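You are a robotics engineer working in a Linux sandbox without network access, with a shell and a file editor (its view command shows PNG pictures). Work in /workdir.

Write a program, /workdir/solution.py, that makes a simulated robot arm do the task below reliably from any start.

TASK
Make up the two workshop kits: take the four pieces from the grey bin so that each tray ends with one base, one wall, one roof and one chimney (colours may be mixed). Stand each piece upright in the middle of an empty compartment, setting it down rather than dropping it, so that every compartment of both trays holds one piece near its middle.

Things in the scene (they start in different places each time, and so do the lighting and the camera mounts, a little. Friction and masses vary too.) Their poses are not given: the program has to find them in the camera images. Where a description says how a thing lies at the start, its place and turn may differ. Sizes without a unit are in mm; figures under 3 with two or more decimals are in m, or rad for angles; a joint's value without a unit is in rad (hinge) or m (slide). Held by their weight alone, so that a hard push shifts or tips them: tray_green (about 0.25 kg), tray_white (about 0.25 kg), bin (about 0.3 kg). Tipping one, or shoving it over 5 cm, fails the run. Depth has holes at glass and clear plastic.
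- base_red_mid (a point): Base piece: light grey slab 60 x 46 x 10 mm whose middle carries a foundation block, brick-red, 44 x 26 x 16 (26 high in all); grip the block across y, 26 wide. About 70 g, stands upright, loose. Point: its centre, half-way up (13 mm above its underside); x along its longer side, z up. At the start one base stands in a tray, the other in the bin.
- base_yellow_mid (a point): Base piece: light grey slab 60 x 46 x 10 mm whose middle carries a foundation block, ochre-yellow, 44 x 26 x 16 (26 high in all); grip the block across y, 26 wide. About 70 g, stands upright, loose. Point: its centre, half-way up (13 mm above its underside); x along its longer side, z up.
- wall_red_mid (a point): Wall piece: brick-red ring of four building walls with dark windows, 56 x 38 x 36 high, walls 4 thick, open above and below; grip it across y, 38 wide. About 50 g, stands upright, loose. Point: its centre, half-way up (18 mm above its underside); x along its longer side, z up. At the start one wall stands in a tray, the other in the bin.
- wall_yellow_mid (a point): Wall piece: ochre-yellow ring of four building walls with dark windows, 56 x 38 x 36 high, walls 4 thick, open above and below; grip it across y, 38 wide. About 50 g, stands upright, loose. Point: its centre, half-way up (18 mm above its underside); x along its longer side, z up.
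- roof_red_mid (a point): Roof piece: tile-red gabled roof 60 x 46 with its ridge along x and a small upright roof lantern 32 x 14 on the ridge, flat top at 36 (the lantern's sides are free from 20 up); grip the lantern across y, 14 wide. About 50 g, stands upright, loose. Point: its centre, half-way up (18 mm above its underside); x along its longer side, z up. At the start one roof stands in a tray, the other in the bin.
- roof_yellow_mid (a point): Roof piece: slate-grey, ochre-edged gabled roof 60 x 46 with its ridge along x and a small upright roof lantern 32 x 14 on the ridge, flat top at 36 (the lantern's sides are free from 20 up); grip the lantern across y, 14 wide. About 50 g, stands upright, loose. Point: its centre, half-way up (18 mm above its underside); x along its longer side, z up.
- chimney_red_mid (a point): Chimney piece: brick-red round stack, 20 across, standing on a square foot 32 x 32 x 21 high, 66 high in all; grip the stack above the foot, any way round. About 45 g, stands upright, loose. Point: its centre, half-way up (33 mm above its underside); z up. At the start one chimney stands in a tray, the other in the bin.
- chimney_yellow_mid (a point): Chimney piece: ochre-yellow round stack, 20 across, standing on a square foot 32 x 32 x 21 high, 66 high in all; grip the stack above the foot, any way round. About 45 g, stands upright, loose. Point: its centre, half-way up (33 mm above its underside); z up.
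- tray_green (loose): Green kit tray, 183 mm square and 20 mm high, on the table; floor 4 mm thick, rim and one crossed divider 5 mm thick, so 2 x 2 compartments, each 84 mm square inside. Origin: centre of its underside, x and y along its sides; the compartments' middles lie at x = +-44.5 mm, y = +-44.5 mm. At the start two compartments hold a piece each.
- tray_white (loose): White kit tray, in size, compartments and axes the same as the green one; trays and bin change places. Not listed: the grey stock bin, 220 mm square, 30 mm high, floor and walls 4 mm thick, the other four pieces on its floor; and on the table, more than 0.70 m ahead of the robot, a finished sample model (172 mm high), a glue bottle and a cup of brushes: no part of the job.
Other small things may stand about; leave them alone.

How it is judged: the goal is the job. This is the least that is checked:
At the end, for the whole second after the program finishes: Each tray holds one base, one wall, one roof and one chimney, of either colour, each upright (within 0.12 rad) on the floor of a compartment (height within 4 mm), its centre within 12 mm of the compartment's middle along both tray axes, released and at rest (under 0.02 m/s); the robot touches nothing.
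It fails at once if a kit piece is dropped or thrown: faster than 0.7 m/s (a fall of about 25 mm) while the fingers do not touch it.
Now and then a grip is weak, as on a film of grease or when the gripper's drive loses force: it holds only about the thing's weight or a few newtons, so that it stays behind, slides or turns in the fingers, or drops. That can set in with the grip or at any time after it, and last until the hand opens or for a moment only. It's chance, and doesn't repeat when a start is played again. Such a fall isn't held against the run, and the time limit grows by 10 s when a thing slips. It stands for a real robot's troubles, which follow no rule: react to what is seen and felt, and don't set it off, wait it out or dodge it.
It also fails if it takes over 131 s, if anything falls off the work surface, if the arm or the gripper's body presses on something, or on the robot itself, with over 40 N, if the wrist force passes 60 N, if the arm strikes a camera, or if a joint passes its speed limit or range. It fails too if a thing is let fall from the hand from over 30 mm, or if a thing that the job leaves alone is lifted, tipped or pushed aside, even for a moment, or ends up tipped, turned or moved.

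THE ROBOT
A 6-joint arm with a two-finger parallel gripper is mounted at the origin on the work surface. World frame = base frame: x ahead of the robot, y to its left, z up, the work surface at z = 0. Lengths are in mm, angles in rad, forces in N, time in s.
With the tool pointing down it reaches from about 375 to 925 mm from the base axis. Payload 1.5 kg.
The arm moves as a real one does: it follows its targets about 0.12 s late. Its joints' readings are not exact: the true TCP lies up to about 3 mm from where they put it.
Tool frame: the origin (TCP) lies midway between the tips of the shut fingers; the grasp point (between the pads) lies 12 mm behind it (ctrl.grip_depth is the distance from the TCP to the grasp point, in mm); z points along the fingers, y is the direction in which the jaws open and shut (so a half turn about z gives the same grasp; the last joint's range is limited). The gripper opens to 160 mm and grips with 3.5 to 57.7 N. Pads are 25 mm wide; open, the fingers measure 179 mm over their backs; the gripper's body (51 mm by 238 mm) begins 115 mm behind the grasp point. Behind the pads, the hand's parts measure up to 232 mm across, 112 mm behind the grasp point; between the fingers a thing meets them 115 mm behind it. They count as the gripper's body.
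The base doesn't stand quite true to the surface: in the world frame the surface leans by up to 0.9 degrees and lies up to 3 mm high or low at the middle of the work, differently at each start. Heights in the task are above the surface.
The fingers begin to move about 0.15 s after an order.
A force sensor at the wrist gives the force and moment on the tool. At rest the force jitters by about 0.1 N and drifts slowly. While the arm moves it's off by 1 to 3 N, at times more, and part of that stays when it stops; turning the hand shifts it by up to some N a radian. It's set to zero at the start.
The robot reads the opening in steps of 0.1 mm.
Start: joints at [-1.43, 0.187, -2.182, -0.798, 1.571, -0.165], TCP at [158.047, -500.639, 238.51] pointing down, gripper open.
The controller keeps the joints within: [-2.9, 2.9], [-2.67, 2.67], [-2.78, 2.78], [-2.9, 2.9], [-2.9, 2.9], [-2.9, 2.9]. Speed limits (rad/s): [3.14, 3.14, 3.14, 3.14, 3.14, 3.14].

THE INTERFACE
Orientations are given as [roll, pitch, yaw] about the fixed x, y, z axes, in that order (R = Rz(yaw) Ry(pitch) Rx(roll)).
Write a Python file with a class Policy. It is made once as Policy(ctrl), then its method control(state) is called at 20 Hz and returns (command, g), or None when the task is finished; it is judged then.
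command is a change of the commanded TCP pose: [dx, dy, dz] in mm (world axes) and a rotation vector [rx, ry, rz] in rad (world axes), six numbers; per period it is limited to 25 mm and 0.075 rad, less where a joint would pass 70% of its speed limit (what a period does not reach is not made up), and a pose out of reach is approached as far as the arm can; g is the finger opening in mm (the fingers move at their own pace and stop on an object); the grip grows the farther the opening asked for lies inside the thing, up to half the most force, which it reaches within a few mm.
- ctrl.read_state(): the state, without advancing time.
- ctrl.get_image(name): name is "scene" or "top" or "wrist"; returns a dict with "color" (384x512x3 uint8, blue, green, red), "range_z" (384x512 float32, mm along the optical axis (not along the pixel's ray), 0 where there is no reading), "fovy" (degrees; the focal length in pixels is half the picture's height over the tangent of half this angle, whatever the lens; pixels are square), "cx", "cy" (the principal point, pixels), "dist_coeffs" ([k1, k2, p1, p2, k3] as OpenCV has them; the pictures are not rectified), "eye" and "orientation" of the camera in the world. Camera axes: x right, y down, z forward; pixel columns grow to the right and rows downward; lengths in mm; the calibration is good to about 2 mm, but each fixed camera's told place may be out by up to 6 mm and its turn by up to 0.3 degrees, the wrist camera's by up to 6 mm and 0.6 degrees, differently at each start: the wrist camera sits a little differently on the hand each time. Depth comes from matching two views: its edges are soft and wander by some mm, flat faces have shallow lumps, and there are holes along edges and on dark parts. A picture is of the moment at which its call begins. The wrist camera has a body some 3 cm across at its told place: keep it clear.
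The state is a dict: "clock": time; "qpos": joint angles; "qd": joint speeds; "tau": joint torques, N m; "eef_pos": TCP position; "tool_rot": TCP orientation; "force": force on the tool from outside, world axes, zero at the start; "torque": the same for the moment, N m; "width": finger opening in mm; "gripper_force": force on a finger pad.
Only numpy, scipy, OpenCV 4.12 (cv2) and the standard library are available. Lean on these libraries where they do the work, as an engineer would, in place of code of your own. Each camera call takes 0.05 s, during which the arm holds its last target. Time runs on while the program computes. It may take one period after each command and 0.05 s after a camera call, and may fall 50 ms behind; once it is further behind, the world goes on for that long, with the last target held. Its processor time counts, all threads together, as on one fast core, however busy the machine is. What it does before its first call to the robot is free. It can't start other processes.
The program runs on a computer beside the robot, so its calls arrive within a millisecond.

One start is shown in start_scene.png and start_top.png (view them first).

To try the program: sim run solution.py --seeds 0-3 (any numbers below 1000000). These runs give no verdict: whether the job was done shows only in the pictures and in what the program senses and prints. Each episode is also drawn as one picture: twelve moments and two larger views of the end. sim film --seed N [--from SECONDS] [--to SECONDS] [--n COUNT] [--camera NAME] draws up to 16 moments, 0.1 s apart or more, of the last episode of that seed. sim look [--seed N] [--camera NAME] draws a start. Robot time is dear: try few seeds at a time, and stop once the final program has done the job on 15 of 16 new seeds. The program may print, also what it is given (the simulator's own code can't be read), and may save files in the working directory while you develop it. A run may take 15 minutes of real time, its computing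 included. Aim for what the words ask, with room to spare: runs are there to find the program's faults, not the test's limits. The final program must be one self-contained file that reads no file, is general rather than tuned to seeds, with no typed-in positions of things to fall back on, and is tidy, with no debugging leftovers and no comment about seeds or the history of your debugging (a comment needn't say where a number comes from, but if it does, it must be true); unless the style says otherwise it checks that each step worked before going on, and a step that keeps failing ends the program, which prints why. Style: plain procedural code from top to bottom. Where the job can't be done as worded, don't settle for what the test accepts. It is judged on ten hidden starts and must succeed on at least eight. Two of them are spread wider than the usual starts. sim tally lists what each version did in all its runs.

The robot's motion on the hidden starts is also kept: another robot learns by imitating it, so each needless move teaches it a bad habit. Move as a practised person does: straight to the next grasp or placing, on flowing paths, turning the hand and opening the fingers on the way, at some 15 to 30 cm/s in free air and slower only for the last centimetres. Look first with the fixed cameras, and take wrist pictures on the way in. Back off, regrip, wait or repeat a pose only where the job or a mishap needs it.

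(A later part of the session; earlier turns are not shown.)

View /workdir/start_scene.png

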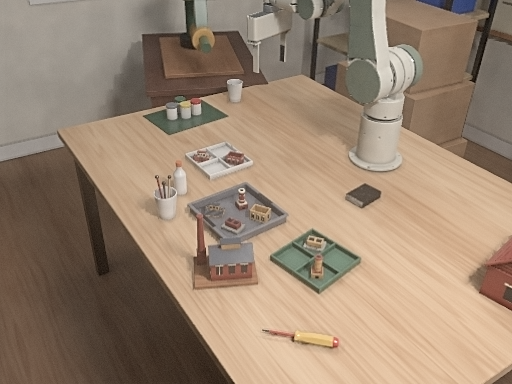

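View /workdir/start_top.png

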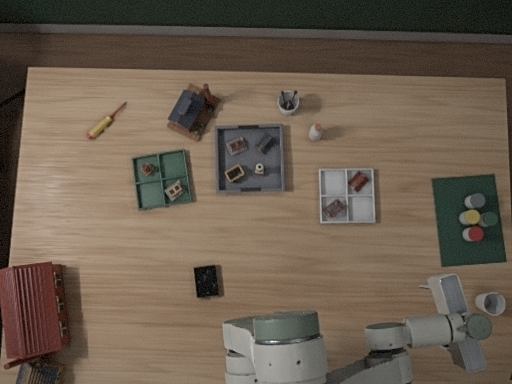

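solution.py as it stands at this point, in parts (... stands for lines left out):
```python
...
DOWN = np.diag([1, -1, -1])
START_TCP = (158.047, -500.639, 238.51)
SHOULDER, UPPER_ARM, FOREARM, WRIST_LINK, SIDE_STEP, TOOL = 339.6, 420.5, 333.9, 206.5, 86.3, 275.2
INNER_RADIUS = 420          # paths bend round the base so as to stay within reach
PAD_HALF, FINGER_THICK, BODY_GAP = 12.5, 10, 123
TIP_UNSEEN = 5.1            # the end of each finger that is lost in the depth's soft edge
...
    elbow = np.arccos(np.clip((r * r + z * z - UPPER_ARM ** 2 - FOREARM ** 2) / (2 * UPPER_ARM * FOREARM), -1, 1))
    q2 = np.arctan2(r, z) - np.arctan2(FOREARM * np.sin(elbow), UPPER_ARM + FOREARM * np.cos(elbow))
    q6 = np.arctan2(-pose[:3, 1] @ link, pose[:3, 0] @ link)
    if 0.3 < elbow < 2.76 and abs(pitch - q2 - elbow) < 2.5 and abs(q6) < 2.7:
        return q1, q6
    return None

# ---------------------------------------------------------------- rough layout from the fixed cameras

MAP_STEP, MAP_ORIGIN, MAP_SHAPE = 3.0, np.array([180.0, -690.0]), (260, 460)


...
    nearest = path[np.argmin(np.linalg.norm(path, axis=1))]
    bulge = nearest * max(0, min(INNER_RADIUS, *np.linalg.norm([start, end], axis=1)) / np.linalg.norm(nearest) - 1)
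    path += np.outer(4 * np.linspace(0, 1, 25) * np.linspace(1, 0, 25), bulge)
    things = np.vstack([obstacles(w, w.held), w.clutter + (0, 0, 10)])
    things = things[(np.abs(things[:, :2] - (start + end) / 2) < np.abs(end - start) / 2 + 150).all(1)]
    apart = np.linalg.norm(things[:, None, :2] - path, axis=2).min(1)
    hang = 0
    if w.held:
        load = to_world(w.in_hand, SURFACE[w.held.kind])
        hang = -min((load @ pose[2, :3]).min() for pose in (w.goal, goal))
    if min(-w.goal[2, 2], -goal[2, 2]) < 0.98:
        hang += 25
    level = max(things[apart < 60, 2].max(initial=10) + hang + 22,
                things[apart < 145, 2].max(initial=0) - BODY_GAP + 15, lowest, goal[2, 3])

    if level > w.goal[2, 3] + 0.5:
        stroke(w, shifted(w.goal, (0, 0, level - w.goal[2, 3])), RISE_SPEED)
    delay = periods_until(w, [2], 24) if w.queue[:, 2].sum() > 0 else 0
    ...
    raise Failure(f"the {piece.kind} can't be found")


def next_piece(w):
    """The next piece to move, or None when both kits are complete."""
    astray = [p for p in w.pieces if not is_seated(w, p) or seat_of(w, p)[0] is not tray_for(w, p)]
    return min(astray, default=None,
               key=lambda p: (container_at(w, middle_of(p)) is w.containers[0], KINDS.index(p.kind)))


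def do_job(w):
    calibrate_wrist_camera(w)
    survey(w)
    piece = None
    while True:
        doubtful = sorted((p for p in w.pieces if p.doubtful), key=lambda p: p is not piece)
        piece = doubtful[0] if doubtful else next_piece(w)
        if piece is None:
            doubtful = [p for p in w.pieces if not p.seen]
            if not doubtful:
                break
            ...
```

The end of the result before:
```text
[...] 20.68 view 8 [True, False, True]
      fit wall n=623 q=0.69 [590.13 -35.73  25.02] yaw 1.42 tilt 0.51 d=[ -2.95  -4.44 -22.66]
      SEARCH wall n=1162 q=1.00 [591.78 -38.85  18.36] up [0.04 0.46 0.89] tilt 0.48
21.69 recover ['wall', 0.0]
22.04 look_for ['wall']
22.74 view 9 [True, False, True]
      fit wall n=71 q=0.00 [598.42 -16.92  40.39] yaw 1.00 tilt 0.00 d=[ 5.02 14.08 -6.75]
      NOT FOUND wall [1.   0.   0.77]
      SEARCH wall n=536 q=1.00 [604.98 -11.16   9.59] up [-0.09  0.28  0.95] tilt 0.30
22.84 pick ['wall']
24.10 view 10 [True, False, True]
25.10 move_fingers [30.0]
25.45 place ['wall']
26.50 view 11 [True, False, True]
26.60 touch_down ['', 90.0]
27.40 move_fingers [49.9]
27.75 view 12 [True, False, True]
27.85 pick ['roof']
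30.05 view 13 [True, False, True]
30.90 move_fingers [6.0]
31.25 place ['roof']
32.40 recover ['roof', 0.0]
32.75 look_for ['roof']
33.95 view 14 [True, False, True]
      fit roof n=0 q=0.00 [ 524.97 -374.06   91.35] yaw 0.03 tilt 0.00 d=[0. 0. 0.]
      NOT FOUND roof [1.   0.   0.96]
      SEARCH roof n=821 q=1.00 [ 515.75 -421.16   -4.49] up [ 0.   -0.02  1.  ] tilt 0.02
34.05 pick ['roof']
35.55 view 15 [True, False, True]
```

```bash
cd /workdir; cat edh.py - > ed10.py <<'E'
rep("    if 0.3 < elbow < 2.76 and abs(pitch - q2 - elbow) < 2.5 and abs(q6) < 2.7:","    if 0.3 < elbow < 2.775 and abs(pitch - q2 - elbow) < 2.5 and abs(q6) < 2.7 and SHOULDER + z > FOREARM_FLOOR:")
rep("INNER_RADIUS =","FOREARM_FLOOR = 175         # the forearm's far end stays above this height\nINNER_RADIUS =")
rep("np.array([180.0, -690.0]), (260, 460)","np.array([132.0, -690.0]), (276, 460)")
between("    things = np.vstack([obstacles(w, w.held)","    if level > w.goal",'''    things = np.vstack([obstacles(w, w.held), w.clutter + (0, 0, 10)])
    apart = spatial.cKDTree(path).query(things[:, :2])[0]
    hang = 0
    if w.held:
        load = to_world(w.in_hand, SURFACE[w.held.kind])
        hang = -min((load @ pose[2, :3]).min() for pose in (w.goal, goal))
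    if max(w.goal[2, 2], goal[2, 2]) > -0.95:       # a tilted hand swings out wide and low
        hang, lowest = hang + 25, max(lowest, things[apart < 340, 2].max(initial=0) + 10)
    level = max(things[apart < 60, 2].max(initial=10) + hang + 22,
                things[apart < 145, 2].max(initial=0) - BODY_GAP + 15, lowest, goal[2, 3])

''')
between("def next_piece","def do_job",'''def next_piece(w):
    """The next piece to move, or None when both kits are complete.

    One that stands off its compartment's middle is seen to when the hand is at its tray anyway.
    """
    def rank(piece):
        if container_at(w, middle_of(piece)) is w.containers[0]:
            return 1, KINDS.index(piece.kind)
        distance = np.linalg.norm((piece.pose - w.goal)[:2, 3])
        return 0 if piece.tries or distance < 160 else 2, distance

    astray = [p for p in w.pieces if not is_seated(w, p) or seat_of(w, p)[0] is not tray_for(w, p)]
    return min(astray, key=rank, default=None)


''')
open('solution.py','w').write(s)
E
python3 ed10.py; cat solution.py dbg_tail.py inj.py > dbgi.py; sim run dbgi.py --seeds 16,18 | cut -c1-220
```

```bash
cd /workdir; sed -n '215,600p' solution.py
```

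```bash
cd /workdir; sed -n '600,1200p' solution.py
```

```text
seed 16: ran (66.53 s, 1.77 s of it while the program computed)
  peaks (forces smoothed over 0.04 s; joint_speed as a share of its limit): {'wrist_N': 7.76, 'joint_speed': 0.53}
  printed:
    7.3 inject chimney [493.93 153.46  89.92]
    7.8 s: the chimney slipped out of the fingers
    23.6 inject wall [503.3  -10.09  31.66]
    36.8 inject roof [449.78 195.62 118.44]
    37.3 s: the roof slipped out of the fingers
    51.0 inject base [541.26 326.63 105.02]
    51.5 s: the base slipped out of the fingers
    56.9 s: the grip on the base is weak; putting it back
    both kits are complete
    chimney/bin (2, [1.7, 0.6, -0.2]) t0.00; roof/bin (1, [0.0, -1.2, -0.1]) t0.00; base/bin (2, [1.7, -0.2, 0.0]) t0.00; wall/bin (1, [1.2, 0.4, -0.1]) t0.00
    chimney/tray (1, [-1.9, 3.4, -0.0]) t0.00; base/tray (1, [-2.3, 0.9, -0.0]) t0.00; wall/tray (2, [0.4, -1.2, -0.1]) t0.00; roof/tray (2, [1.5, 3.6, -0.2]) t0.00
    log 20
seed 18: ran (63.9 s, 1.95 s of it while the program computed)
  peaks (forces smoothed over 0.04 s; joint_speed as a share of its limit): {'wrist_N': 5.95, 'joint_speed': 0.47}
  printed:
    4.9 inject chimney [ 466.93 -348.52  117.44]
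    5.4 s: the chimney slipped out of the fingers
    24.1 inject wall [ 528.03 -470.63   66.17]
    24.6 s: the wall slipped out of the fingers
    34.9 inject roof [ 438.2  -333.48  114.63]
    35.4 s: the roof slipped out of the fingers
    40.5 s: the grip on the roof is weak; putting it back
    55.0 inject base [ 541.86 -268.55   75.52]
    55.5 s: the base slipped out of the fingers
    both kits are complete
    chimney/bin (2, [0.6, 0.5, -0.3]) t0.00; base/bin (1, [1.5, -1.2, -0.0]) t0.00; roof/bin (2, [2.0, 0.6, -0.1]) t0.00; wall/bin (1, [-0.8, -1.5, -0.1]) t0.00
    chimney/tray (1, [-3.6, -0.1, -0.2]) t0.00; roof/tray (1, [1.0, 3.7, -0.1]) t0.00; base/tray (2, [-0.1, 2.6, -1.3]) t0.00; wall/tray (2, [2.9, 4.5, -0.1]) t0.00
    log 21
seed 16 drawn, picture: /workdir/pics/film_39_16.png
seed 18 drawn, picture: /workdir/pics/film_39_18.png
2 run
```

```text
    for box in w.containers:
        if np.abs(to_local(box.pose, point)[:2]).max() < RIM_LINES[box.kind][-1]:
            return box
    return None


def table_height(plane, points):
    return points[..., :2] @ plane[:2] + plane[2]


def fit_plane(points, plane, bands):
    """Refit the plane z = ax + by + c to the points in ever narrower bands about it."""
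    for band in bands:
        near = points[np.abs(points[:, 2] - table_height(plane, points)) < band]
        if len(near) > 50:
            plane = np.linalg.lstsq(np.c_[near[:, :2], np.ones(len(near))], near[:, 2], rcond=None)[0]
    return plane


# ---------------------------------------------------------------- cameras

def make_lens(image):
    rows, cols = image["range_z"].shape
    focal = rows / 2 / np.tan(np.radians(image["fovy"]) / 2)
    matrix = np.array([[focal, 0, image["cx"]], [0, focal, image["cy"]], [0, 0, 1]])
    pixels = np.dstack(np.meshgrid(np.arange(cols), np.arange(rows))).astype(np.float32)
    rays = cv2.undistortPoints(pixels.reshape(-1, 1, 2), matrix, image["dist_coeffs"]).reshape(rows, cols, 2)
    return SimpleNamespace(matrix=matrix, distortion=image["dist_coeffs"], rays=np.dstack([rays, np.ones((rows, cols))]))


def camera_pose(image):
    return make_pose(Rotation.from_euler("xyz", image["orientation"]).as_matrix(), image["eye"])


def tool_pose(state):
    return make_pose(Rotation.from_euler("xyz", state["tool_rot"]).as_matrix(), state["eef_pos"])


def crisp_depth(image):
    """The wrist camera's depth, with holes and the smeared pixels along edges set to NaN."""
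    depth = image["range_z"]
    jump = cv2.morphologyEx(depth, cv2.MORPH_GRADIENT, np.ones((3, 3), np.uint8))
    return np.where((depth > 0) & (jump < 7), depth, np.nan)


def calibrate_wrist_camera(w):
    """Find where the camera really sits on the hand from how it sees the two open fingers."""
    state, image = w.ctrl.read_state(), w.ctrl.get_image("wrist")
    w.lens = make_lens(image)
    told = np.linalg.inv(tool_pose(state)) @ camera_pose(image)
    points = to_world(told, (w.lens.rays * crisp_depth(image)[..., None]).reshape(-1, 3))
    errors = []
    for side in (1, -1):
        x, y, z = points[(side * points[:, 1] > 60) & (np.abs(points[:, 2] + 40) < 45)].T
        low = (z > -50) & (z < -12)
        if low.sum() < 200:
            raise Failure("the wrist camera does not see the fingers")
        pad_face = np.median(y[low])
        behind = side * (y - pad_face)
        front_face = np.median(x[low & (behind > 2)])
        errors.append((front_face - PAD_HALF, pad_face, np.percentile(z, 99.8) + TIP_UNSEEN))
    w.mount = shifted(told, -np.mean(errors, 0))
    w.told_mount_inverse = np.linalg.inv(told)


# ---------------------------------------------------------------- rough layout from the fixed cameras

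MAP_STEP, MAP_ORIGIN, MAP_SHAPE = 3.0, np.array([132.0, -690.0]), (276, 460)


def fixed_camera_points(w, name, frames):
    """The points that a fixed camera sees over the work area, with z as height above the table."""
    images = [w.ctrl.get_image(name) for _ in range(frames)]
    depths = np.array([image["range_z"] for image in images])
    count = (depths > 0).sum(0)
    depth = depths.sum(0) / np.maximum(count, 1)
    points = to_world(camera_pose(images[0]), (make_lens(images[0]).rays * depth[..., None])[count > 0])
    cells = (points[:, :2] - MAP_ORIGIN) / MAP_STEP
    points = points[((cells > 0) & (cells < np.array(MAP_SHAPE) - 1)).all(1)]
    plane = fit_plane(points[::8], np.zeros(3), (40, 15, 8, 5))
    points[:, 2] -= table_height(plane, points)
    return points


def height_map(points):
    index = np.ravel_multi_index(np.round((points[:, :2] - MAP_ORIGIN) / MAP_STEP).astype(int).T, MAP_SHAPE)
    total, count = (ndimage.gaussian_filter(np.bincount(index, v, np.prod(MAP_SHAPE)).reshape(MAP_SHAPE), 0.7)
                    for v in (points[:, 2], np.ones(len(points))))
    return (total / (count + 1e-4)).astype(np.float32)


def container_heights(kind, local):
    inside = np.abs(local[..., :2]).max(-1) < RIM_LINES[kind][-1]
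    rim = np.clip((RIM_HALF[kind] - rim_distance(kind, local)) / MAP_STEP + 0.5, 0, 1)
    return ndimage.gaussian_filter(np.maximum(FLOOR * inside, RIM_TOP[kind] * rim), 1.1)


def piece_heights(kind, local):
    levels = np.arange(0.5, HEIGHT[kind])
    solid = piece_distance(kind, local[..., None, :] + np.outer(levels, (0, 0, 1))) < 0
    return ndimage.gaussian_filter((solid * levels).max(-1), 1.2)


def make_templates(heights, kind, half, yaws):
    """Height maps of a thing at several yaws, blurred as the top camera blurs them."""
    grid = np.mgrid[-half:half + 1, -half:half + 1, 0:1].transpose(1, 2, 3, 0)[:, :, 0] * MAP_STEP
    return [(yaw, heights(kind, grid @ turn_z(yaw)).astype(np.float32)) for yaw in np.radians(yaws)]


TEMPLATES = {kind: make_templates(piece_heights, kind, 14, range(0, 180, 10)) for kind in KINDS}
TEMPLATES["tray"] = make_templates(container_heights, "tray", 46, range(-45, 45, 3))
TEMPLATES["bin"] = make_templates(container_heights, "bin", 56, range(-45, 45, 3))
MAP_POINTS = np.dstack([np.indices(MAP_SHAPE).transpose(1, 2, 0) * MAP_STEP + MAP_ORIGIN, np.zeros(MAP_SHAPE)])


def match_templates(heights, kind):
    """For each map cell, the best fall in squared error from putting the thing there, and its yaw."""
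    gains = np.array([2 * cv2.filter2D(heights, -1, t, borderType=cv2.BORDER_CONSTANT) - (t * t).sum()
                      for _, t in TEMPLATES[kind]])
    return gains.max(0), np.array([yaw for yaw, _ in TEMPLATES[kind]])[gains.argmax(0)]


def find_containers(heights):
    ridges = np.clip(heights - cv2.blur(np.clip(heights, -10, 15), (9, 9)), -8, 14)
    containers, free = [], np.ones(MAP_SHAPE, bool)
    for kind, number in (("bin", 1), ("tray", 2)):
        scores = np.array([np.pad(cv2.matchTemplate(ridges, t - cv2.blur(np.minimum(t, 15), (9, 9)),
                                                    cv2.TM_CCOEFF_NORMED), len(t) // 2) for _, t in TEMPLATES[kind]])
        for _ in range(number):
            best, i, j = np.unravel_index(np.argmax(scores * free), scores.shape)
            if scores[best, i, j] < 0.25:
                raise Failure(f"the top camera shows no {kind}")
            pose = make_pose(turn_z(TEMPLATES[kind][best][0]), MAP_POINTS[i, j])
            containers.append(SimpleNamespace(kind=kind, pose=pose, seen=False, in_view=False))
            free &= np.abs(to_local(pose, MAP_POINTS)).max(-1) > RIM_LINES[kind][-1] + 75
    return containers


def find_pieces(heights, containers):
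    """One piece of each kind in the bin, and one of each kind in the trays."""
    spots = {"bin": [], "tray": []}
    for box in containers:
        window = tuple(slice(max(c - 56, 0), c + 57) for c in ((box.pose[:2, 3] - MAP_ORIGIN) / MAP_STEP).astype(int))
        points = MAP_POINTS[window]
        local = to_local(box.pose, points)
        rest = heights[window] - container_heights(box.kind, local)
        inside = np.abs(local).max(-1) < RIM_LINES[box.kind][-1] - 8
        rest = ((rest - np.percentile(rest[inside], 35)) * inside).astype(np.float32)
        matches = [match_templates(rest, kind) for kind in KINDS]
        free = np.max([gain for gain, _ in matches], 0) + 1e6 * inside
        for cell in CELLS:
            if box.kind == "bin":
                cell = local.reshape(-1, 3)[np.argmax(free)]
            distance = np.linalg.norm((local - cell)[..., :2], axis=-1)
            free[distance < 45] = 0
            peaks = [np.argmax(np.where(distance < 22, gain, -np.inf)) for gain, _ in matches]
            spots[box.kind].append([
                (gain.flat[k], make_pose(turn_z(yaw.flat[k]), points.reshape(-1, 3)[k] + (0, 0, FLOOR)), box)
                for k, (gain, yaw) in zip(peaks, matches)])
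    pieces = []
    for group in spots.values():
        gains = np.array([[option[0] for option in spot] for spot in group])
        for i, k in zip(*optimize.linear_sum_assignment(gains, maximize=True)):
            _, pose, box = group[i][k]
            pieces.append(SimpleNamespace(kind=KINDS[k], pose=pose, home=box, seen=False, doubtful=False,
                                          has_fallen=False, offsets=[], tries=0))
    return pieces


def survey(w):
    top = fixed_camera_points(w, "top", 4)
    heights = height_map(top)
    w.containers = find_containers(heights)
    w.pieces = find_pieces(heights, w.containers)
    clutter = np.vstack([top, fixed_camera_points(w, "scene", 1)])
    clutter = clutter[(clutter[:, 2] > 22) & (clutter[:, 2] < 260) & (np.hypot(clutter[:, 0], clutter[:, 1]) > 250)]
    clutter = clutter[np.linalg.norm(clutter[:, :2] - START_TCP[:2], axis=1) > 200]
    for box in w.containers:
        local = to_local(box.pose, clutter)
        clutter = clutter[(np.abs(local[:, :2]).max(1) > RIM_LINES[box.kind][-1] + 28) | (local[:, 2] > 100)]
    clutter = clutter[spatial.cKDTree(clutter).query(clutter, 5)[0][:, -1] < 9]
    w.clutter = clutter[np.unique(np.round(clutter / 10), axis=0, return_index=True)[1]]


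# ---------------------------------------------------------------- fine poses from the wrist camera

def make_view(w):
    """Take a wrist picture; update the table and the containers; keep the points that are left over."""
    width, image = w.ctrl.read_state()["width"], w.ctrl.get_image("wrist")
    tool = camera_pose(image) @ w.told_mount_inverse
    depth = crisp_depth(image)[::2, ::2]
    points = to_world(w.mount, w.lens.rays[::2, ::2] * depth[..., None])
    x, y, z = np.abs(points[..., 0]), np.abs(points[..., 1]) - width / 2, points[..., 2]
    margin = 1.5 if w.held else 4
    hand = (z < -95) | ((z < 2.5) & (x < PAD_HALF + 3) & (y > -margin) & (y < FINGER_THICK + 2 + margin))
    points = to_world(tool, points[np.isfinite(depth) & ~hand])
    view = SimpleNamespace(tool=tool, camera=tool @ w.mount, color=image["color"], depth=depth,
                           hand=ndimage.binary_dilation(hand, iterations=2))

    ground = points[::12].copy()
    for box in w.containers:
        ground[:, 2] -= FLOOR * (np.abs(to_local(box.pose, ground)[:, :2]).max(1) < RIM_LINES[box.kind][-1])
    w.table = fit_plane(ground, w.table, (14, 6, 3, 1.5))
    points = points[points[:, 2] - table_height(w.table, points) > FLOOR + 3]
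    for box in w.containers:
        box.in_view = fit_container(w, box, points)
        local = to_local(box.pose, points)
        points = points[(rim_distance(box.kind, local) > RIM_HALF[box.kind] + 3) | (local[:, 2] > RIM_TOP[box.kind] + 4)]
    view.points = points
    return view


def fit_container(w, box, points):
    """Fit a container's place and yaw to the points on its rim, if enough of the rim is in view."""
    points = points[np.abs(points[:, 2] - table_height(w.table, points) - RIM_TOP[box.kind]) < 2.5]
    local = to_local(box.pose, points)
    local = local[rim_distance(box.kind, local) < (12 if box.seen else 28)]
    if len(local) < 250:
        return False
    local = local[::len(local) // 250]

    def moved(step):
        return (local - (step[0], step[1], 0)) @ turn_z(step[2] / 100)

    step = np.zeros(3)
    for scale in (3,) if box.seen else (10, 3):
        step = optimize.least_squares(lambda s: np.r_[rim_distance(box.kind, moved(s)), s / 20], step + 0.1,
                                      loss="cauchy", f_scale=scale, max_nfev=10, ftol=1e-3).x
    fitted = moved(step)
    on_rim = fitted[rim_distance(box.kind, fitted) < RIM_HALF[box.kind] + 1]
    on_line = np.abs(np.abs(on_rim[:, :2, None]) - RIM_LINES[box.kind]).min(2) < RIM_HALF[box.kind] + 1
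    if len(on_rim) < 0.6 * len(local) or on_line.sum(0).min() < 40 or np.ptp(on_rim[:, :2], axis=0).min() < 65:
        return False
    centre = to_world(box.pose, np.array([step[0], step[1], 0]))
    lean = turn([w.table[1], -w.table[0], 0])
    pose = make_pose(lean @ turn_z(yaw_of(box.pose) + step[2] / 100), (*centre[:2], table_height(w.table, centre)))
    for piece in w.pieces:
        if piece is not w.held and container_at(w, piece.pose[:3, 3]) is box:
            piece.pose = pose @ np.linalg.inv(box.pose) @ piece.pose
    box.pose, box.seen = pose, True
    return True


def project(w, view, points):
    """For world points: their pixels, whether these are clear of frame and hand, and the depth seen less their own."""
    points = to_local(view.camera, points)
    pixels = cv2.projectPoints(points, np.zeros(3), np.zeros(3), w.lens.matrix, w.lens.distortion)[0][:, 0]
    inside = np.clip(pixels, 0, np.array(view.color.shape[1::-1]) - 2)
    cols, rows = np.round(inside / 2).astype(int).T
    clear = (inside == pixels).all(1) & ~view.hand[rows, cols]
    gap = np.where(clear, view.depth[rows, cols] - points[:, 2], np.nan)
    return np.round(inside).astype(int), clear, gap


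def compare_with_view(w, view, kind, pose):
    """Shares of a piece's facing surface that are open to view, borne out by the depth, and seen through."""
    points, normals = (a[::6] for a in FACES[kind])
    sight = to_local(pose, view.camera[:3, 3]) - points
    facing = (sight * normals).sum(1) > 0.4 * np.linalg.norm(sight, axis=1)
    points, sight = points[facing], sight[facing]
    _, clear, gap = project(w, view, to_world(pose, points))
    seen = points - sight * (gap / np.linalg.norm(sight, axis=1))[:, None]
    behind_other = (gap < -15) & (piece_distance(kind, seen) > 8)
    return np.mean(clear & ~behind_other), np.mean(np.abs(gap) < 2.5), np.mean(gap > 5)


def lintel_contrast(w, view, pose):
    """How much paler a wall is above its windows than at their feet: negative if the pose is upside down."""
    contrasts = []
    for axis, side in product((0, 1), (-1, 1)):
        band = np.zeros((2, 3, 21, 3))
        band[..., axis] = side * (28, 19)[axis]
        band[..., 1 - axis] = np.linspace(-1, 1, 21) * (4, 20)[axis]
        band[..., 2] = 18 + np.outer((1, -1), (7.2, 8.2, 9.2))[..., None]
        sight = to_local(pose, view.camera[:3, 3]) - band.mean((0, 1, 2))
        pixels, _, gap = project(w, view, to_world(pose, band.reshape(-1, 3)))
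        if side * sight[axis] > 0.35 * np.linalg.norm(sight) and np.mean(np.abs(gap) < 4) > 0.7:
            upper, lower = view.color[pixels[:, 1], pixels[:, 0], 1].reshape(2, -1).mean(1)
            contrasts.append((upper - lower) / (upper + lower + 1))
    return max(contrasts, key=abs, default=0)


def right_way_up(w, view, piece, pose):
    """A wall's shape is alike either way up: go by its lintels, or failing that by how it was before."""
    if piece.kind != "wall":
        return pose
    contrast = lintel_contrast(w, view, pose)
    if contrast < -0.1 or (contrast < 0.1 and pose[:3, 2] @ piece.pose[:3, 2] < 0):
        return pose @ make_pose(DOWN, (0, 0, HEIGHT["wall"]))
    return pose


def refine_pose(view, kind, points, pose, standing):
    """Pull the faces that a piece turns to the camera onto the points. A standing piece stays level."""
    surface, normals = FACES[kind]
    facing = ((to_local(pose, view.camera[:3, 3]) - surface) * normals).sum(1) > 0
    surface, normals = surface[facing], normals[facing]
    tree = spatial.cKDTree(surface, balanced_tree=False)
    free = [0, 1, 2, 5] if standing else list(range(6))
    middle = np.array([0, 0, HEIGHT[kind] / 2])
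    for scale in np.geomspace(5, 1, 12):
        local = to_local(pose, points)
        distance, nearest = tree.query(local)
        gap = local - surface[nearest]
        past_edge = distance ** 2 - (gap * normals[nearest]).sum(1) ** 2 > 0.7
        pull = np.where(past_edge[:, None], gap / (distance[:, None] + 1e-9), normals[nearest])
        weight = 1 / np.sqrt(1 + (distance / scale) ** 2)
        slopes = np.c_[pull, np.cross(local - middle, pull) / 25][:, free] * weight[:, None]
        step = np.zeros(6)
        step[free] = np.linalg.solve(slopes.T @ slopes + np.eye(len(free)), slopes.T @ ((gap * pull).sum(1) * weight))
        rotation = turn(step[3:] / 25)
        pose = pose @ make_pose(rotation, step[:3] + middle - rotation @ middle)
    return pose


def misfits(kind, points, guesses):
    """A quick measure of how badly each guessed pose fits the points."""
    few = points[::max(1, len(points) // 60)]
    distances = piece_distance(kind, (few - guesses[:, None, :3, 3]) @ guesses[:, :3, :3])
    return np.minimum(np.abs(distances), 5).mean(1)


def fit_piece(w, view, kind, points, guess, standing):
    """Refine a guessed pose. Returns the fit's quality (1 is perfect) and the pose."""
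    if len(points) < 40:
        return 0, guess
    pose = refine_pose(view, kind, points[::max(1, len(points) // 250)], guess, standing)
    in_view, borne_out, seen_through = compare_with_view(w, view, kind, pose)
    explained = np.mean(np.abs(piece_distance(kind, to_local(pose, points))) < 2)
    if np.min(to_world(pose, SURFACE[kind])[:, 2]) < table_height(w.table, pose[:3, 3]) - 4:
        return 0, pose
    return explained * borne_out / max(borne_out + 2 * seen_through, 0.35 * in_view, 0.1), pose


def points_near(view, piece, reach):
    return view.points[piece_distance(piece.kind, to_local(piece.pose, view.points)) < reach]


def without(points, pieces):
    for piece in pieces:
        points = points[piece_distance(piece.kind, to_local(piece.pose, points)) > (5 if piece.seen else 12)]
    return points


def clusters(points):
    """Split points into groups that hang together in plan."""
    if len(points) == 0:
        return []
    cells = tuple(((points[:, :2] - points[:, :2].min(0)) / 2).astype(int).T)
    grid = np.zeros(np.max(cells, 1) + 1, bool)
    grid[cells] = True
    labels = ndimage.label(ndimage.binary_dilation(grid, iterations=2))[0][cells]
    return [points[labels == k] for k in np.flatnonzero(np.bincount(labels) > 60)]


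def is_clutter(w, points):
    """Whether a group of points lies where something that is no part of the job stood at the start."""
    return np.median(spatial.cKDTree(w.clutter[:, :2]).query(points[::10, :2])[0]) < 8


def first_sight(w, view, piece):
    """Settle the kind and pose of a piece known so far only from the top camera."""
    floor = np.r_[piece.pose[:2, 3], table_height(w.table, piece.pose[:3, 3]) + FLOOR]
    near = view.points[np.linalg.norm((view.points - floor)[:, :2], axis=1) < 50]
    near = without(near, [p for p in w.pieces if p.seen])
    groups = [g for g in clusters(near) if np.linalg.norm((g - floor)[:, :2], axis=1).min() < 22]
    if not groups:
        return 0
    points = np.vstack(groups)
    top = np.percentile(points[:, 2], 97) - floor[2]
    guesses = np.array([make_pose(rotation, floor + (dx, dy, 0))
                        for rotation in map(turn_z, np.radians(np.arange(0, 180, 15)))
                        for dx, dy in product((-8, -4, 0, 4, 8), repeat=2)])
    rivals = [p for p in w.pieces if p.home.kind == piece.home.kind and not p.seen and abs(HEIGHT[p.kind] - top) < 4]
    fits = [(*fit_piece(w, view, p.kind, points, guesses[misfits(p.kind, points, guesses).argmin()], True), p)
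            for p in rivals]
    quality, pose, rival = max(fits, key=lambda fit: fit[0], default=(0, None, None))
    if quality > GOOD_FIT:
        piece.kind, rival.kind = rival.kind, piece.kind
        piece.pose, piece.seen = pose, True
    return quality


def update_piece(w, view, piece):
    """Refit a piece near where it was. True if it is there, False if not, None if the view can't tell."""
    in_view, _, seen_through = compare_with_view(w, view, piece.kind, piece.pose)
```

```text
    in_view, _, seen_through = compare_with_view(w, view, piece.kind, piece.pose)
    if in_view < (0.55 if piece.seen else 0.65):
        return None
    if piece.seen:
        quality, pose = fit_piece(w, view, piece.kind, points_near(view, piece, 6), levelled(piece.pose),
                                  tilt_of(piece.pose) < STANDING)
        if quality > GOOD_FIT:
            piece.pose = right_way_up(w, view, piece, pose) if piece.has_fallen else pose
    else:
        quality = first_sight(w, view, piece)
    if quality > GOOD_FIT:
        piece.doubtful = False
        seat = seat_of(w, piece)
        if seat and seat[0].in_view:
            piece.offsets.append(offset_in(seat, piece))
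        return True
    if piece.seen and quality < 0.5 and seen_through > 0.25:
        doubt(piece)
    return False


def doubt(piece):
    piece.doubtful, piece.offsets = True, []


def search_piece(w, view, piece, points):
    """Fit a piece, in any attitude, to a group of points."""
    if len(points) < 40:
        return 0, piece.pose
    surface, normals = (a[::10] for a in FACES[piece.kind])
    centre = points.mean(0)
    sight = (view.camera[:3, 3] - centre) / np.linalg.norm(view.camera[:3, 3] - centre)
    facing = (sight @ ANY_ATTITUDE) @ normals.T
    weights = np.where(facing > 0.3, facing, 0)
    seen_middle = weights @ surface / weights.sum(1, keepdims=True)
    guesses = np.tile(np.eye(4), (len(ANY_ATTITUDE), 1, 1))
    guesses[:, :3, :3] = ANY_ATTITUDE
    guesses[:, :3, 3] = centre - np.einsum("nij,nj->ni", ANY_ATTITUDE, seen_middle)
    ranks = misfits(piece.kind, points, guesses).reshape(len(LEANS), -1).argsort(1)
    fits = []
    for turned, rank in zip(guesses.reshape(len(LEANS), -1, 4, 4), ranks):
        guess = min(turned[rank[:4]], key=lambda g: compare_with_view(w, view, piece.kind, g)[2])
        fits.append(fit_piece(w, view, piece.kind, points[::2], guess, False))
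    fits.sort(key=lambda fit: -fit[0])
    quality, pose = max((fit_piece(w, view, piece.kind, points, guess, False) for _, guess in fits[:6]),
                        key=lambda fit: fit[0])
    return quality, right_way_up(w, view, piece, pose)


# ---------------------------------------------------------------- motion

def wait(w, periods):
    """Let the queued motion run on, watching grip and wrist force. Spare time goes to the last picture."""
    for _ in range(periods):
        if w.unchecked and time.process_time() - w.period_began < 0.01:
            update_piece(w, w.view, w.unchecked.pop())
        yield
        if w.held and w.state["gripper_force"] > 0.5:
            w.held.pose = tool_pose(w.state) @ w.in_hand
        if w.held and w.state["gripper_force"] < WEAK_GRIP:
            w.faltered = True
        if w.held and w.state["width"] < w.held_width - 2.5 and w.faltered:
            raise Mishap(f"the {w.held.kind} slipped out of the fingers")
        if w.force_zero is not None and np.linalg.norm(w.state["force"] - w.force_zero) > 10:
            w.force_zero = None
            w.queue = np.r_[w.state["eef_pos"] - w.commanded[:3, 3] - w.goal[:3, 2], 0, 0, 0][None]
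            yield
            yield from halt(w, 0)
            raise Bump("the hand met something")


def wait_until(w, period, piece):
    """Wait for a period to come, and meanwhile glance at any piece not yet seen closely that comes into view."""
    while w.periods < period:
        camera = tool_pose(w.state) @ w.mount
        if period - w.periods > 7 and w.periods - w.view_period > 9 and any(
                not p.seen and p is not piece and is_framed(to_local(camera, middle_of(p))) for p in w.pieces):
            yield from take_view(w, piece)
        else:
            yield from wait(w, 1)


def is_framed(point):
    """Whether a point in the wrist camera's frame lies in the part of the picture that is clear of the hand."""
    return abs(point[0]) < 0.5 * point[2] and -0.38 * point[2] < point[1] < 0.06 * point[2]


def finish_motion(w):
    yield from wait(w, len(w.queue))


def take_view(w, piece):
    """Take a wrist picture on the move, making up just before and after it for the period that it costs."""
    if len(w.queue) > 2:
        w.queue[[0, 2]] += w.queue[1] / 2
        w.queue = np.delete(w.queue, 1, 0)
        yield from wait(w, 1)
    w.view = make_view(w)
    w.periods += 1
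    w.view_period, w.unchecked = w.periods, []
    yield from wait(w, 1)
    w.unchecked = sorted((p for p in w.pieces if p is not piece), key=lambda p: not p.seen)
    return w.view


def stroke(w, goal, speed, delay=0, bulge=np.zeros(3)):
    """Add a smooth move to the goal on top of the queued motion. Returns its share of the way per period."""
    step = np.r_[goal[:3, 3] - w.goal[:3, 3], turn_between(w.goal, goal)]
    length, angle = np.linalg.norm(step[:3]), np.linalg.norm(step[3:] * (2, 2, 1))     # tilting works the arm harder
    periods = int(np.ceil(max(length / speed, angle / TURN_SPEED, PERIOD) / PERIOD))
    shares = np.convolve(np.ones(periods), RAMP)
    shares /= shares.sum()
    done = np.r_[0, np.cumsum(shares)]
    steps = np.outer(shares, step) + np.outer(np.diff(4 * done * (1 - done)), np.r_[bulge, 0, 0, 0])
    w.queue = np.pad(w.queue, ((0, max(0, delay + len(steps) - len(w.queue))), (0, 0)))
    w.queue[delay:delay + len(steps)] += steps
    w.goal = goal
    return done


def periods_until(w, axes, left):
    """How many periods pass until less than the given way is left to go along these axes."""
    to_go = np.cumsum(w.queue[::-1, axes], 0)[::-1]
    far = np.flatnonzero(np.linalg.norm(to_go, axis=1) > left)
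    return far[-1] + 1 if len(far) else 0


def approach_delay(w):
    """When the last, straight approach may begin, so as to be lined up by the time it gets close."""
    return max(periods_until(w, [0, 1, 2], 22), periods_until(w, [0, 1], 3) - 3, periods_until(w, [3, 4, 5], 0.05) - 4)


def halt(w, periods):
    """Drop the queued motion and brake to a stop."""
    w.queue = np.outer(np.linspace(1, 0, periods + 2)[1:-1], w.queue[:1].sum(0))
    for _ in range(periods + 3):
        yield
    w.goal = w.commanded


def obstacles(w, but):
    return np.vstack([to_world(box.pose, RIM[box.kind]) for box in w.containers]
                     + [surface_of(p)[::3] for p in w.pieces if p is not but])


def travel(w, goal, lowest=0):
    """Queue a move to the goal: up as far as the way needs, across and down, blended into one arc.

    Returns the period at which the move across ends.
    """
    start, end = w.goal[:2, 3], goal[:2, 3]
    path = np.linspace(start, end, 25)
    nearest = path[np.argmin(np.linalg.norm(path, axis=1))]
    bulge = nearest * max(0, min(INNER_RADIUS, *np.linalg.norm([start, end], axis=1)) / np.linalg.norm(nearest) - 1)
    path += np.outer(4 * np.linspace(0, 1, 25) * np.linspace(1, 0, 25), bulge)
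    things = np.vstack([obstacles(w, w.held), w.clutter + (0, 0, 10)])
    apart = spatial.cKDTree(path).query(things[:, :2])[0]
    hang = 0
    if w.held:
        load = to_world(w.in_hand, SURFACE[w.held.kind])
        hang = -min((load @ pose[2, :3]).min() for pose in (w.goal, goal))
    if max(w.goal[2, 2], goal[2, 2]) > -0.95:       # a tilted hand swings out wide and low
        hang, lowest = hang + 25, max(lowest, things[apart < 340, 2].max(initial=0) + 10)
    level = max(things[apart < 60, 2].max(initial=10) + hang + 22,
                things[apart < 145, 2].max(initial=0) - BODY_GAP + 15, lowest, goal[2, 3])

    if level > w.goal[2, 3] + 0.5:
        stroke(w, shifted(w.goal, (0, 0, level - w.goal[2, 3])), RISE_SPEED)
    delay = periods_until(w, [2], 24) if w.queue[:, 2].sum() > 0 else 0
    if w.goal[2, 3] < level + 30:
        level = w.goal[2, 3]
    across = stroke(w, shifted(goal, (0, 0, level - goal[2, 3])), FREE_SPEED, delay, np.r_[bulge, 0])
    stroke(w, goal, RISE_SPEED, periods_until(w, [0, 1], 25) if len(across) > 8 else delay + len(across) // 2)
    return w.periods + delay + len(across)


def withdraw(w, distance):
    """Queue a move straight back along the fingers, or upward if they hold something."""
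    direction = np.array([0, 0, 1]) if w.held else -w.goal[:3, 2]
    stroke(w, shifted(w.goal, distance * direction), RISE_SPEED)


def move_fingers(w, opening):
    """Order an opening and wait until the fingers have stopped."""
    w.opening = opening
    yield from wait(w, 4)
    for _ in range(30):
        before = w.state["width"]
        yield from wait(w, 1)
        if abs(w.state["width"] - opening) < 2 or abs(w.state["width"] - before) < 0.3:
            return


# ---------------------------------------------------------------- planning

def move_cost(start, goal):
    """How much turning a move takes, or infinity if the arm can't make it."""
    a, b = arm_joints(start), arm_joints(goal)
    if b is None or (a is not None and abs((b[1] - a[1]) - (b[0] - a[0])) > 3):
        return np.inf
    return np.linalg.norm(turn_between(start, goal)) + 0.25 * b[1] ** 2


def surroundings(w, piece, point, radius):
    """The known things that the hand could touch near a point, and the clutter that it could."""
    things = obstacles(w, piece)
    things = things[(np.linalg.norm(things - point, axis=1) < radius) | (things[:, 2] > 50)]
    return things, w.clutter[np.linalg.norm(w.clutter - point, axis=1) < radius + 250]


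def crowding(w, around, tool, inner, outer):
    """Cost of having the hand at a pose: nothing with room to spare, infinite if it would touch something."""
    corners = to_world(tool, np.array(list(product((-PAD_HALF, PAD_HALF), (-outer / 2 - 9, outer / 2 + 9), [0]))))
    ground = table_height(w.table, corners).max() + FLOOR * (container_at(w, tool[:3, 3]) is not None)
    room = corners[:, 2].min() - ground
    for points, finger_margin, body_margin in zip(around, (0, 10), (4, 10)):
        if room > 1 and len(points):
            fingers, body = hand_distance(to_local(tool, points), inner, outer)
            room = min(room, fingers.min() - finger_margin, body.min() - body_margin)
    return max(0, 4 - room) if room > 1 else np.inf


def plan_grasp(w, piece):
    """The cheapest way to take a piece: tool pose in the piece's frame, gripped width and opening."""
    pose = levelled(piece.pose)
    standing = tilt_of(pose) < STANDING
    leans = [0] if standing else np.radians(np.arange(-180, 180, 7.5))
    backs = (0, 2, 4, 5.5, 7, 10, 13)[piece.tries > 2:]      # shallower grips, to keep clear of things below
    options = []
    for (angle, width, height, deepest, shallowest, cost), flip, lean in product(GRIPS[piece.kind], (-90, 90), leans):
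        rotation = turn_z(np.radians(angle + flip)) @ turn([0, np.pi + lean, 0])
        tilt = np.arccos(np.clip(-pose[2, :3] @ rotation[:, 2], -1, 1))
        if tilt <= PICK_TILT:
            cost += 3 * (tilt ** 2 + lean ** 2) + 10 * (abs(lean) > PLACE_TILT - 0.05)
            cost += move_cost(w.goal, pose @ make_pose(rotation, (0, 0, height)))
            for back, aside, spare in product(backs, (0,) if standing else (0, -6, 6), (16, 11, 7)):
                if deepest - back >= shallowest:
                    options.append((cost + back / 6 + abs(aside) / 4 + (16 - spare) / 6,
                                    rotation, height, (aside, 0, deepest - back), width, width + spare))
    around = surroundings(w, piece, pose[:3, 3], 160)
    best = (np.inf, None)
    for cost, rotation, height, offset, width, opening in sorted(options, key=lambda option: option[0]):
        if cost >= best[0]:
            break
        grasp = make_pose(rotation, (0, 0, height) + rotation @ offset)
        own = to_local(grasp, SURFACE[piece.kind])
        if hand_distance(own[np.abs(own[:, 1]) > width / 2 + 1.5], width, opening)[0].min(initial=9) > 1.5:
            cost += crowding(w, around, pose @ grasp, width, opening)
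            if cost < best[0] and arm_joints(pose @ grasp) is not None:
                best = (cost, (grasp, width, opening))
    if best[1] is None:
        raise Failure(f"there is no safe grip on the {piece.kind} where it lies")
    return best[1]


def seat_of(w, piece):
    """The tray and the compartment that a piece is in, or None."""
    box = container_at(w, middle_of(piece))
    if box is None or box.kind != "tray":
        return None
    return box, int(np.argmin(np.linalg.norm(CELLS - to_local(box.pose, middle_of(piece)), axis=1)))


def offset_in(seat, piece):
    """How far a piece's centre is from where it belongs in a compartment, along the tray's axes."""
    return to_local(seat[0].pose, middle_of(piece)) - CELLS[seat[1]] - (0, 0, HEIGHT[piece.kind] / 2)


def is_seated(w, piece):
    seat = seat_of(w, piece)
    if seat is None or piece is w.held:
        return False
    if not piece.seen:
        return True
    offset = np.abs(np.median(piece.offsets or [offset_in(seat, piece)], axis=0))
    return offset[:2].max() < CENTRED and offset[2] < 3 and tilt_of(piece.pose) < STANDING


def tray_for(w, piece):
    """The tray that a piece started in or, for a piece from the bin, the tray that lacks its kind."""
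    if piece.home.kind == "tray":
        return piece.home
    twin = next(p for p in w.pieces if p.kind == piece.kind and p is not piece)
    return next(box for box in w.containers if box.kind == "tray" and box is not twin.home)


def tool_for(w, box, spot):
    """The tool pose that puts the held piece at a spot in a container."""
    pose = box.pose @ spot
    return make_pose(turn_z(yaw_of(box.pose)) @ spot[:3, :3], pose[:3, 3]) @ np.linalg.inv(w.in_hand)


def placings(w, piece):
    """Ways to set the held piece down, best first: container, places in it, attitude, and step in yaw.

    A piece that can't be stood in an empty compartment in one go is laid in the bin,
    turned as far upright as the hand can turn it, to be taken again.
    """
    up = w.in_hand[:3, 2]
    lean = np.arccos(np.clip(-up[2], -1, 1))
    if lean <= PLACE_TILT:
        yield tray_for(w, piece), CELLS, np.eye(3), 15 if piece.kind == "chimney" else 90
    axis = w.in_hand[:3, :3].T @ np.cross(up, (0, 0, -1)) / max(np.sin(lean), 1e-6)
    for hand_tilt in np.linspace(min(lean, PLACE_TILT), 0, 5):
        attitude = turn(-axis * (lean - hand_tilt))
        height = FLOOR - (SURFACE[piece.kind] @ attitude[2]).min()
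        yield w.containers[0], np.array(list(product((-50, 0, 50), (-50, 0, 50), [height]))), attitude, 30


def plan_placing(w, piece):
    """The cheapest way to set the held piece down: container, piece pose in it, and opening to let go."""
    others = np.vstack([surface_of(p)[::3] for p in w.pieces if p is not piece])
    for box, places, attitude, yaw_step in placings(w, piece):
        options = []
        for place in places:
            if np.abs(to_local(box.pose, others) - place)[:, :2].max(1).min() < 36:
                continue
            for yaw in np.radians(np.arange(0, 360, yaw_step)):
                spot = make_pose(turn_z(yaw) @ attitude, place)
                tool = tool_for(w, box, spot)
                cost = move_cost(w.goal, tool) + np.linalg.norm(tool[:3, 3] - w.goal[:3, 3]) / 300
                if box.kind == "bin":       # leave it room to settle in
                    cost += np.abs(spot[:2, 3] + 30 * spot[:2, 2]).max() / 25
                options += [(cost + (12 - spare) / 6, spot, tool, w.held_width + spare) for spare in (12, 6)]
        around = surroundings(w, piece, box.pose[:3, 3], 220)
        best = (np.inf, None)
        for cost, spot, tool, opening in sorted(options, key=lambda option: option[0]):
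            if cost >= best[0]:
                break
            cost += crowding(w, around, tool, w.held_width, opening)
            if cost < best[0]:
                best = (cost, (box, spot, opening))
        if best[1] is not None:
            return best[1]
    raise Failure(f"there is no room to set the {piece.kind} down")


# ---------------------------------------------------------------- the steps of the job

def hover_over(piece, grasp):
    """The tool pose on the line of approach from which the fingertips just clear the piece."""
    tool = levelled(piece.pose) @ grasp
    return shifted(tool, (to_local(tool, surface_of(piece))[:, 2].min() - 22) * tool[:3, 2])


def pick(w, piece):
    grasp, width, opening = plan_grasp(w, piece)
    arrival = travel(w, hover_over(piece, grasp), lowest=90 if piece.seen else 130)
    yield from wait(w, min(8, arrival - w.periods))
    w.opening = opening if piece.seen else max(w.opening, 110)
    if not piece.seen:
        yield from wait_until(w, arrival - 11, piece)
        update_piece(w, (yield from take_view(w, piece)), piece)
        yield from wait(w, 1)
        grasp, width, opening = plan_grasp(w, piece)
        stroke(w, hover_over(piece, grasp), NEAR_SPEED)
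        w.opening = opening

    yield from wait_until(w, arrival - 4, piece)
    view = yield from take_view(w, piece)
    planned, was_seen = piece.pose, piece.seen
    if update_piece(w, view, piece) is False or not piece.seen:
        raise Mishap(f"the {piece.kind} is not where it was expected")
    if was_seen and np.linalg.norm(turn_between(planned, piece.pose)) > 0.5:
        raise Mishap(f"the {piece.kind} does not lie as expected")
    if not was_seen:
        grasp, width, opening = plan_grasp(w, piece)
    w.opening = opening
    stroke(w, hover_over(piece, grasp), NEAR_SPEED)
    w.force_zero = w.state["force"]
    stroke(w, levelled(piece.pose) @ grasp, NEAR_SPEED, approach_delay(w))
    yield from finish_motion(w)

    w.force_zero = None
    yield from move_fingers(w, width - 8)
    if abs(w.state["width"] - width) > 3.5:
        raise Mishap(f"the fingers shut to {w.state['width']:.1f} mm on the {piece.kind}, not to {width} mm")
    w.held, w.held_width = piece, w.state["width"]
    w.in_hand, w.taken_from, piece.offsets = np.linalg.inv(grasp), levelled(piece.pose), []


def check_hold(w, piece):
    """See how the piece sits in the fingers. True if it has turned there, None if it can't be made out."""
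    w.faltered = False
    view = yield from take_view(w, piece)
    piece.pose = view.tool @ w.in_hand
    quality, pose = fit_piece(w, view, piece.kind, points_near(view, piece, 8), piece.pose, False)
    if quality < GOOD_FIT + 0.15:
        yield from halt(w, 3)
        points = without(points_near(view, piece, 35), [p for p in w.pieces if p is not piece])
        piece.pose = view.tool @ w.in_hand
        quality, pose = max((quality, pose), search_piece(w, view, piece, points), key=lambda fit: fit[0])
        if quality < GOOD_FIT - 0.15:
            return None
    held = np.linalg.inv(view.tool) @ pose
    if held[:3, 2] @ w.in_hand[:3, 2] < np.cos(0.06):
        w.in_hand = held
        return True
    w.in_hand = make_pose(w.in_hand[:3, :3], held[:3, 3])
    return False


def hover_above(w, box, spot):
    return shifted(tool_for(w, box, spot), (0, 0, HOVER))


def touch_down(w, tool, speed):
    """Lower the held piece to just above the floor, then creep on until the floor is felt.

    Breaks off and returns False if the grip faltered and took hold again, as the piece may then hang lower.
    """
    stroke(w, shifted(tool, (0, 0, 0.6)), speed, approach_delay(w))
    w.force_zero = w.state["force"]
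    in_air = [w.state["force"][2]]
    while len(w.queue):
        if w.faltered and w.state["gripper_force"] > WEAK_GRIP and len(w.queue) > 3:
            w.force_zero = None
            yield from halt(w, 0)
            return False
        in_air.append(w.state["force"][2])
        yield from wait(w, 1)
    creep = np.array([[0, 0, -CREEP_SPEED * PERIOD, 0, 0, 0]])
    for _ in range(25):
        if w.state["force"][2] - np.median(in_air[-6:]) > 1.5:
            break
        w.queue, w.goal = creep.copy(), shifted(w.goal, creep[0, :3])
        yield from wait(w, 1)
    w.queue, w.goal, w.force_zero = -creep, shifted(w.goal, -creep[0, :3]), None
    return True


def let_go(w, piece, opening):
    """Open the fingers, and check on the way out that the piece stands where it was put."""
    piece.pose, w.held = tool_pose(w.state) @ w.in_hand, None
    yield from move_fingers(w, opening)
    withdraw(w, 10 - to_local(w.goal, surface_of(piece))[:, 2].min())
    if not update_piece(w, (yield from take_view(w, piece)), piece) or tilt_of(piece.pose) > STANDING:
        doubt(piece)


def put_back(w, piece):
    """Break off the lift and set the piece down where it was taken from."""
    yield from halt(w, 1)
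    for _ in range(MAX_TRIES):
        yield from check_hold(w, piece)
        lowest = to_world(w.taken_from, SURFACE[piece.kind])[:, 2].min()
        drop = to_world(w.goal @ w.in_hand, SURFACE[piece.kind])[:, 2].min() - lowest
        if (yield from touch_down(w, shifted(w.goal, (0, 0, -drop)), NEAR_SPEED / 2)):
            return (yield from let_go(w, piece, w.held_width + 8))
    raise Failure(f"the grip on the {piece.kind} keeps faltering")


def place(w, piece):
    box, spot, opening = plan_placing(w, piece)
    arrival = travel(w, hover_above(w, box, spot))
    for _ in range(periods_until(w, [0, 1], np.linalg.norm(w.queue[:, :2].sum(0)) - 1)):
        if w.state["gripper_force"] < WEAK_GRIP:
            print(f"{w.state['clock']:.1f} s: the grip on the {piece.kind} is weak; putting it back")
            return (yield from put_back(w, piece))
        yield from wait(w, 1)
    yield from wait_until(w, arrival - 6, piece)

    speed = NEAR_SPEED
    for attempt in range(MAX_TRIES):
        turned = yield from check_hold(w, piece)
        wrong_tray = box.kind == "tray" and box is not tray_for(w, piece)
        if attempt < 3 and (turned or wrong_tray or not box.seen):
            print(f"{w.state['clock']:.1f} s: planning afresh where to put the {piece.kind}")
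            box, spot, opening = plan_placing(w, piece)
            yield from wait_until(w, travel(w, hover_above(w, box, spot)), piece)
            continue
        tool = tool_for(w, box, spot)
        stroke(w, shifted(tool, (0, 0, np.clip(w.goal[2, 3] - tool[2, 3], 1, HOVER))), NEAR_SPEED)
        try:
            if not (yield from touch_down(w, tool, NEAR_SPEED / 3 if turned is None else speed)):
                continue
        except Bump:
            print(f"{w.state['clock']:.1f} s: the {piece.kind} met something on the way down")
            if speed == NEAR_SPEED and w.goal[2, 3] - tool[2, 3] > 12:
                speed = NEAR_SPEED / 3
                stroke(w, hover_above(w, box, spot), NEAR_SPEED)
                yield from finish_motion(w)
                continue
        return (yield from let_go(w, piece, opening))
    raise Failure(f"the {piece.kind} can't be set down")


def recover(w, piece, bumped):
    """After a mishap: stop, free the hand, and have the piece and the kit around it looked at again."""
    fell = w.held is not None
    if fell:        # it flies on a little the way the hand was going
        piece.pose, piece.has_fallen = shifted(piece.pose, 4 * w.queue[:1, :3].sum(0) * (1, 1, 0)), True
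    w.held, w.force_zero, w.unchecked = None, None, []
    yield from halt(w, 4)
    if w.opening < w.state["width"] - 1:
        yield from move_fingers(w, w.state["width"] + 10)
    withdraw(w, 10 - min(0, to_local(w.goal, surface_of(piece))[:, 2].min()))
    doubt(piece)
    for other in w.pieces:
        if (fell or bumped) and is_seated(w, other) and np.linalg.norm((other.pose - piece.pose)[:2, 3]) < 120:
            doubt(other)


def go_and_look(w, piece, height, back, swing):
    """Take a picture from above where a piece was last known to be, with the fingers out of the way."""
    last = middle_of(piece)
    azimuth = np.arctan2(last[1], last[0])
    heading = np.angle(np.exp(1j * (yaw_of(w.goal) - azimuth)))
    rotation = turn_z(azimuth + np.clip(heading - np.sign(heading) * swing, -2, 2)) @ DOWN
    position = np.r_[last[:2], height] - back * rotation[:, 0]
    if back == 0 and np.linalg.norm(position[:2] - w.goal[:2, 3]) < 40:
        position[:2] = w.goal[:2, 3]
    position[:2] *= np.clip(np.hypot(*position[:2]), 400, 880) / np.hypot(*position[:2])
    travel(w, make_pose(rotation, position))
    yield from wait(w, 6)
    w.opening = 110
    yield from wait(w, max(len(w.queue), 8))
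    view = yield from take_view(w, piece)
    w.unchecked = []
    if np.linalg.norm(w.state["eef_pos"] - w.goal[:3, 3]) > 5:      # the arm fell short of an earlier step
        w.goal = w.commanded = tool_pose(w.state)
    return view


def look_for(w, piece):
    """Look from one place after another until the piece is found; refit all else that is in view."""
    for outlook in ((115, 0, 0), (140, 50, 0.8), (240, 60, 0), (150, -90, 0), (150, 180, 0), (140, 40, 1.5)):
        view = yield from go_and_look(w, piece, *outlook)
        missing = [p for p in w.pieces if update_piece(w, view, p) is False or p is piece]
        loose = without(view.points, [p for p in w.pieces if not (p.doubtful and any(p is m for m in missing))])
        groups = [g for g in clusters(loose) if np.ptp(g[:, :2], axis=0).max() < 130 and not is_clutter(w, g)]
        for group in sorted(groups, key=lambda g: np.linalg.norm(g.mean(0) - middle_of(piece)))[:3]:
            fits = [(*search_piece(w, view, p, group), p) for p in missing if p.doubtful]
            quality, pose, match = max(fits, key=lambda fit: fit[0], default=(0, None, None))
            if quality > GOOD_FIT:
                match.pose, match.seen = pose, True
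                match.doubtful = compare_with_view(w, view, match.kind, pose)[0] < 0.8
        if not piece.doubtful:
            return
    raise Failure(f"the {piece.kind} can't be found")


def next_piece(w):
    """The next piece to move, or None when both kits are complete.

    One that stands off its compartment's middle is seen to when the hand is at its tray anyway.
    """
    def rank(piece):
        if container_at(w, middle_of(piece)) is w.containers[0]:
            return 1, KINDS.index(piece.kind)
        distance = np.linalg.norm((piece.pose - w.goal)[:2, 3])
        return 0 if piece.tries or distance < 160 else 2, distance

    astray = [p for p in w.pieces if not is_seated(w, p) or seat_of(w, p)[0] is not tray_for(w, p)]
    return min(astray, key=rank, default=None)


def do_job(w):
    calibrate_wrist_camera(w)
    survey(w)
    piece = None
    while True:
        doubtful = sorted((p for p in w.pieces if p.doubtful), key=lambda p: p is not piece)
        piece = doubtful[0] if doubtful else next_piece(w)
        if piece is None:
            doubtful = [p for p in w.pieces if not p.seen]
            if not doubtful:
                break
            piece = doubtful[0]
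            doubt(piece)
        try:
            if doubtful:
                yield from look_for(w, piece)
                continue
            piece.tries += 1
            if piece.tries > MAX_TRIES:
                raise Failure(f"the {piece.kind} is still not in place after {MAX_TRIES} tries")
            yield from pick(w, piece)
            yield from place(w, piece)
        except Mishap as mishap:
            print(f"{w.state['clock']:.1f} s: {mishap}")
            yield from recover(w, piece, isinstance(mishap, Bump))
    stroke(w, shifted(w.goal, (0, 0, max(0, 100 - w.goal[2, 3]))), RISE_SPEED)
    yield from finish_motion(w)
    print("both kits are complete")


class Policy:
    def __init__(self, ctrl):
        state = ctrl.read_state()
        start = make_pose(turn_z(state["tool_rot"][2]) @ DOWN, START_TCP)
        self.world = SimpleNamespace(
            ctrl=ctrl, state=state, periods=0, period_began=0,
            queue=np.zeros((0, 6)), commanded=start, goal=start,      # steps to come, from where and to where
            opening=state["width"],
            table=np.zeros(3), containers=[], pieces=[], clutter=None, view=None, view_period=0, unchecked=[],
            held=None, held_width=None, in_hand=None, taken_from=None, faltered=False, force_zero=None)
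        self.job = do_job(self.world)

    def control(self, state):
        w = self.world
```

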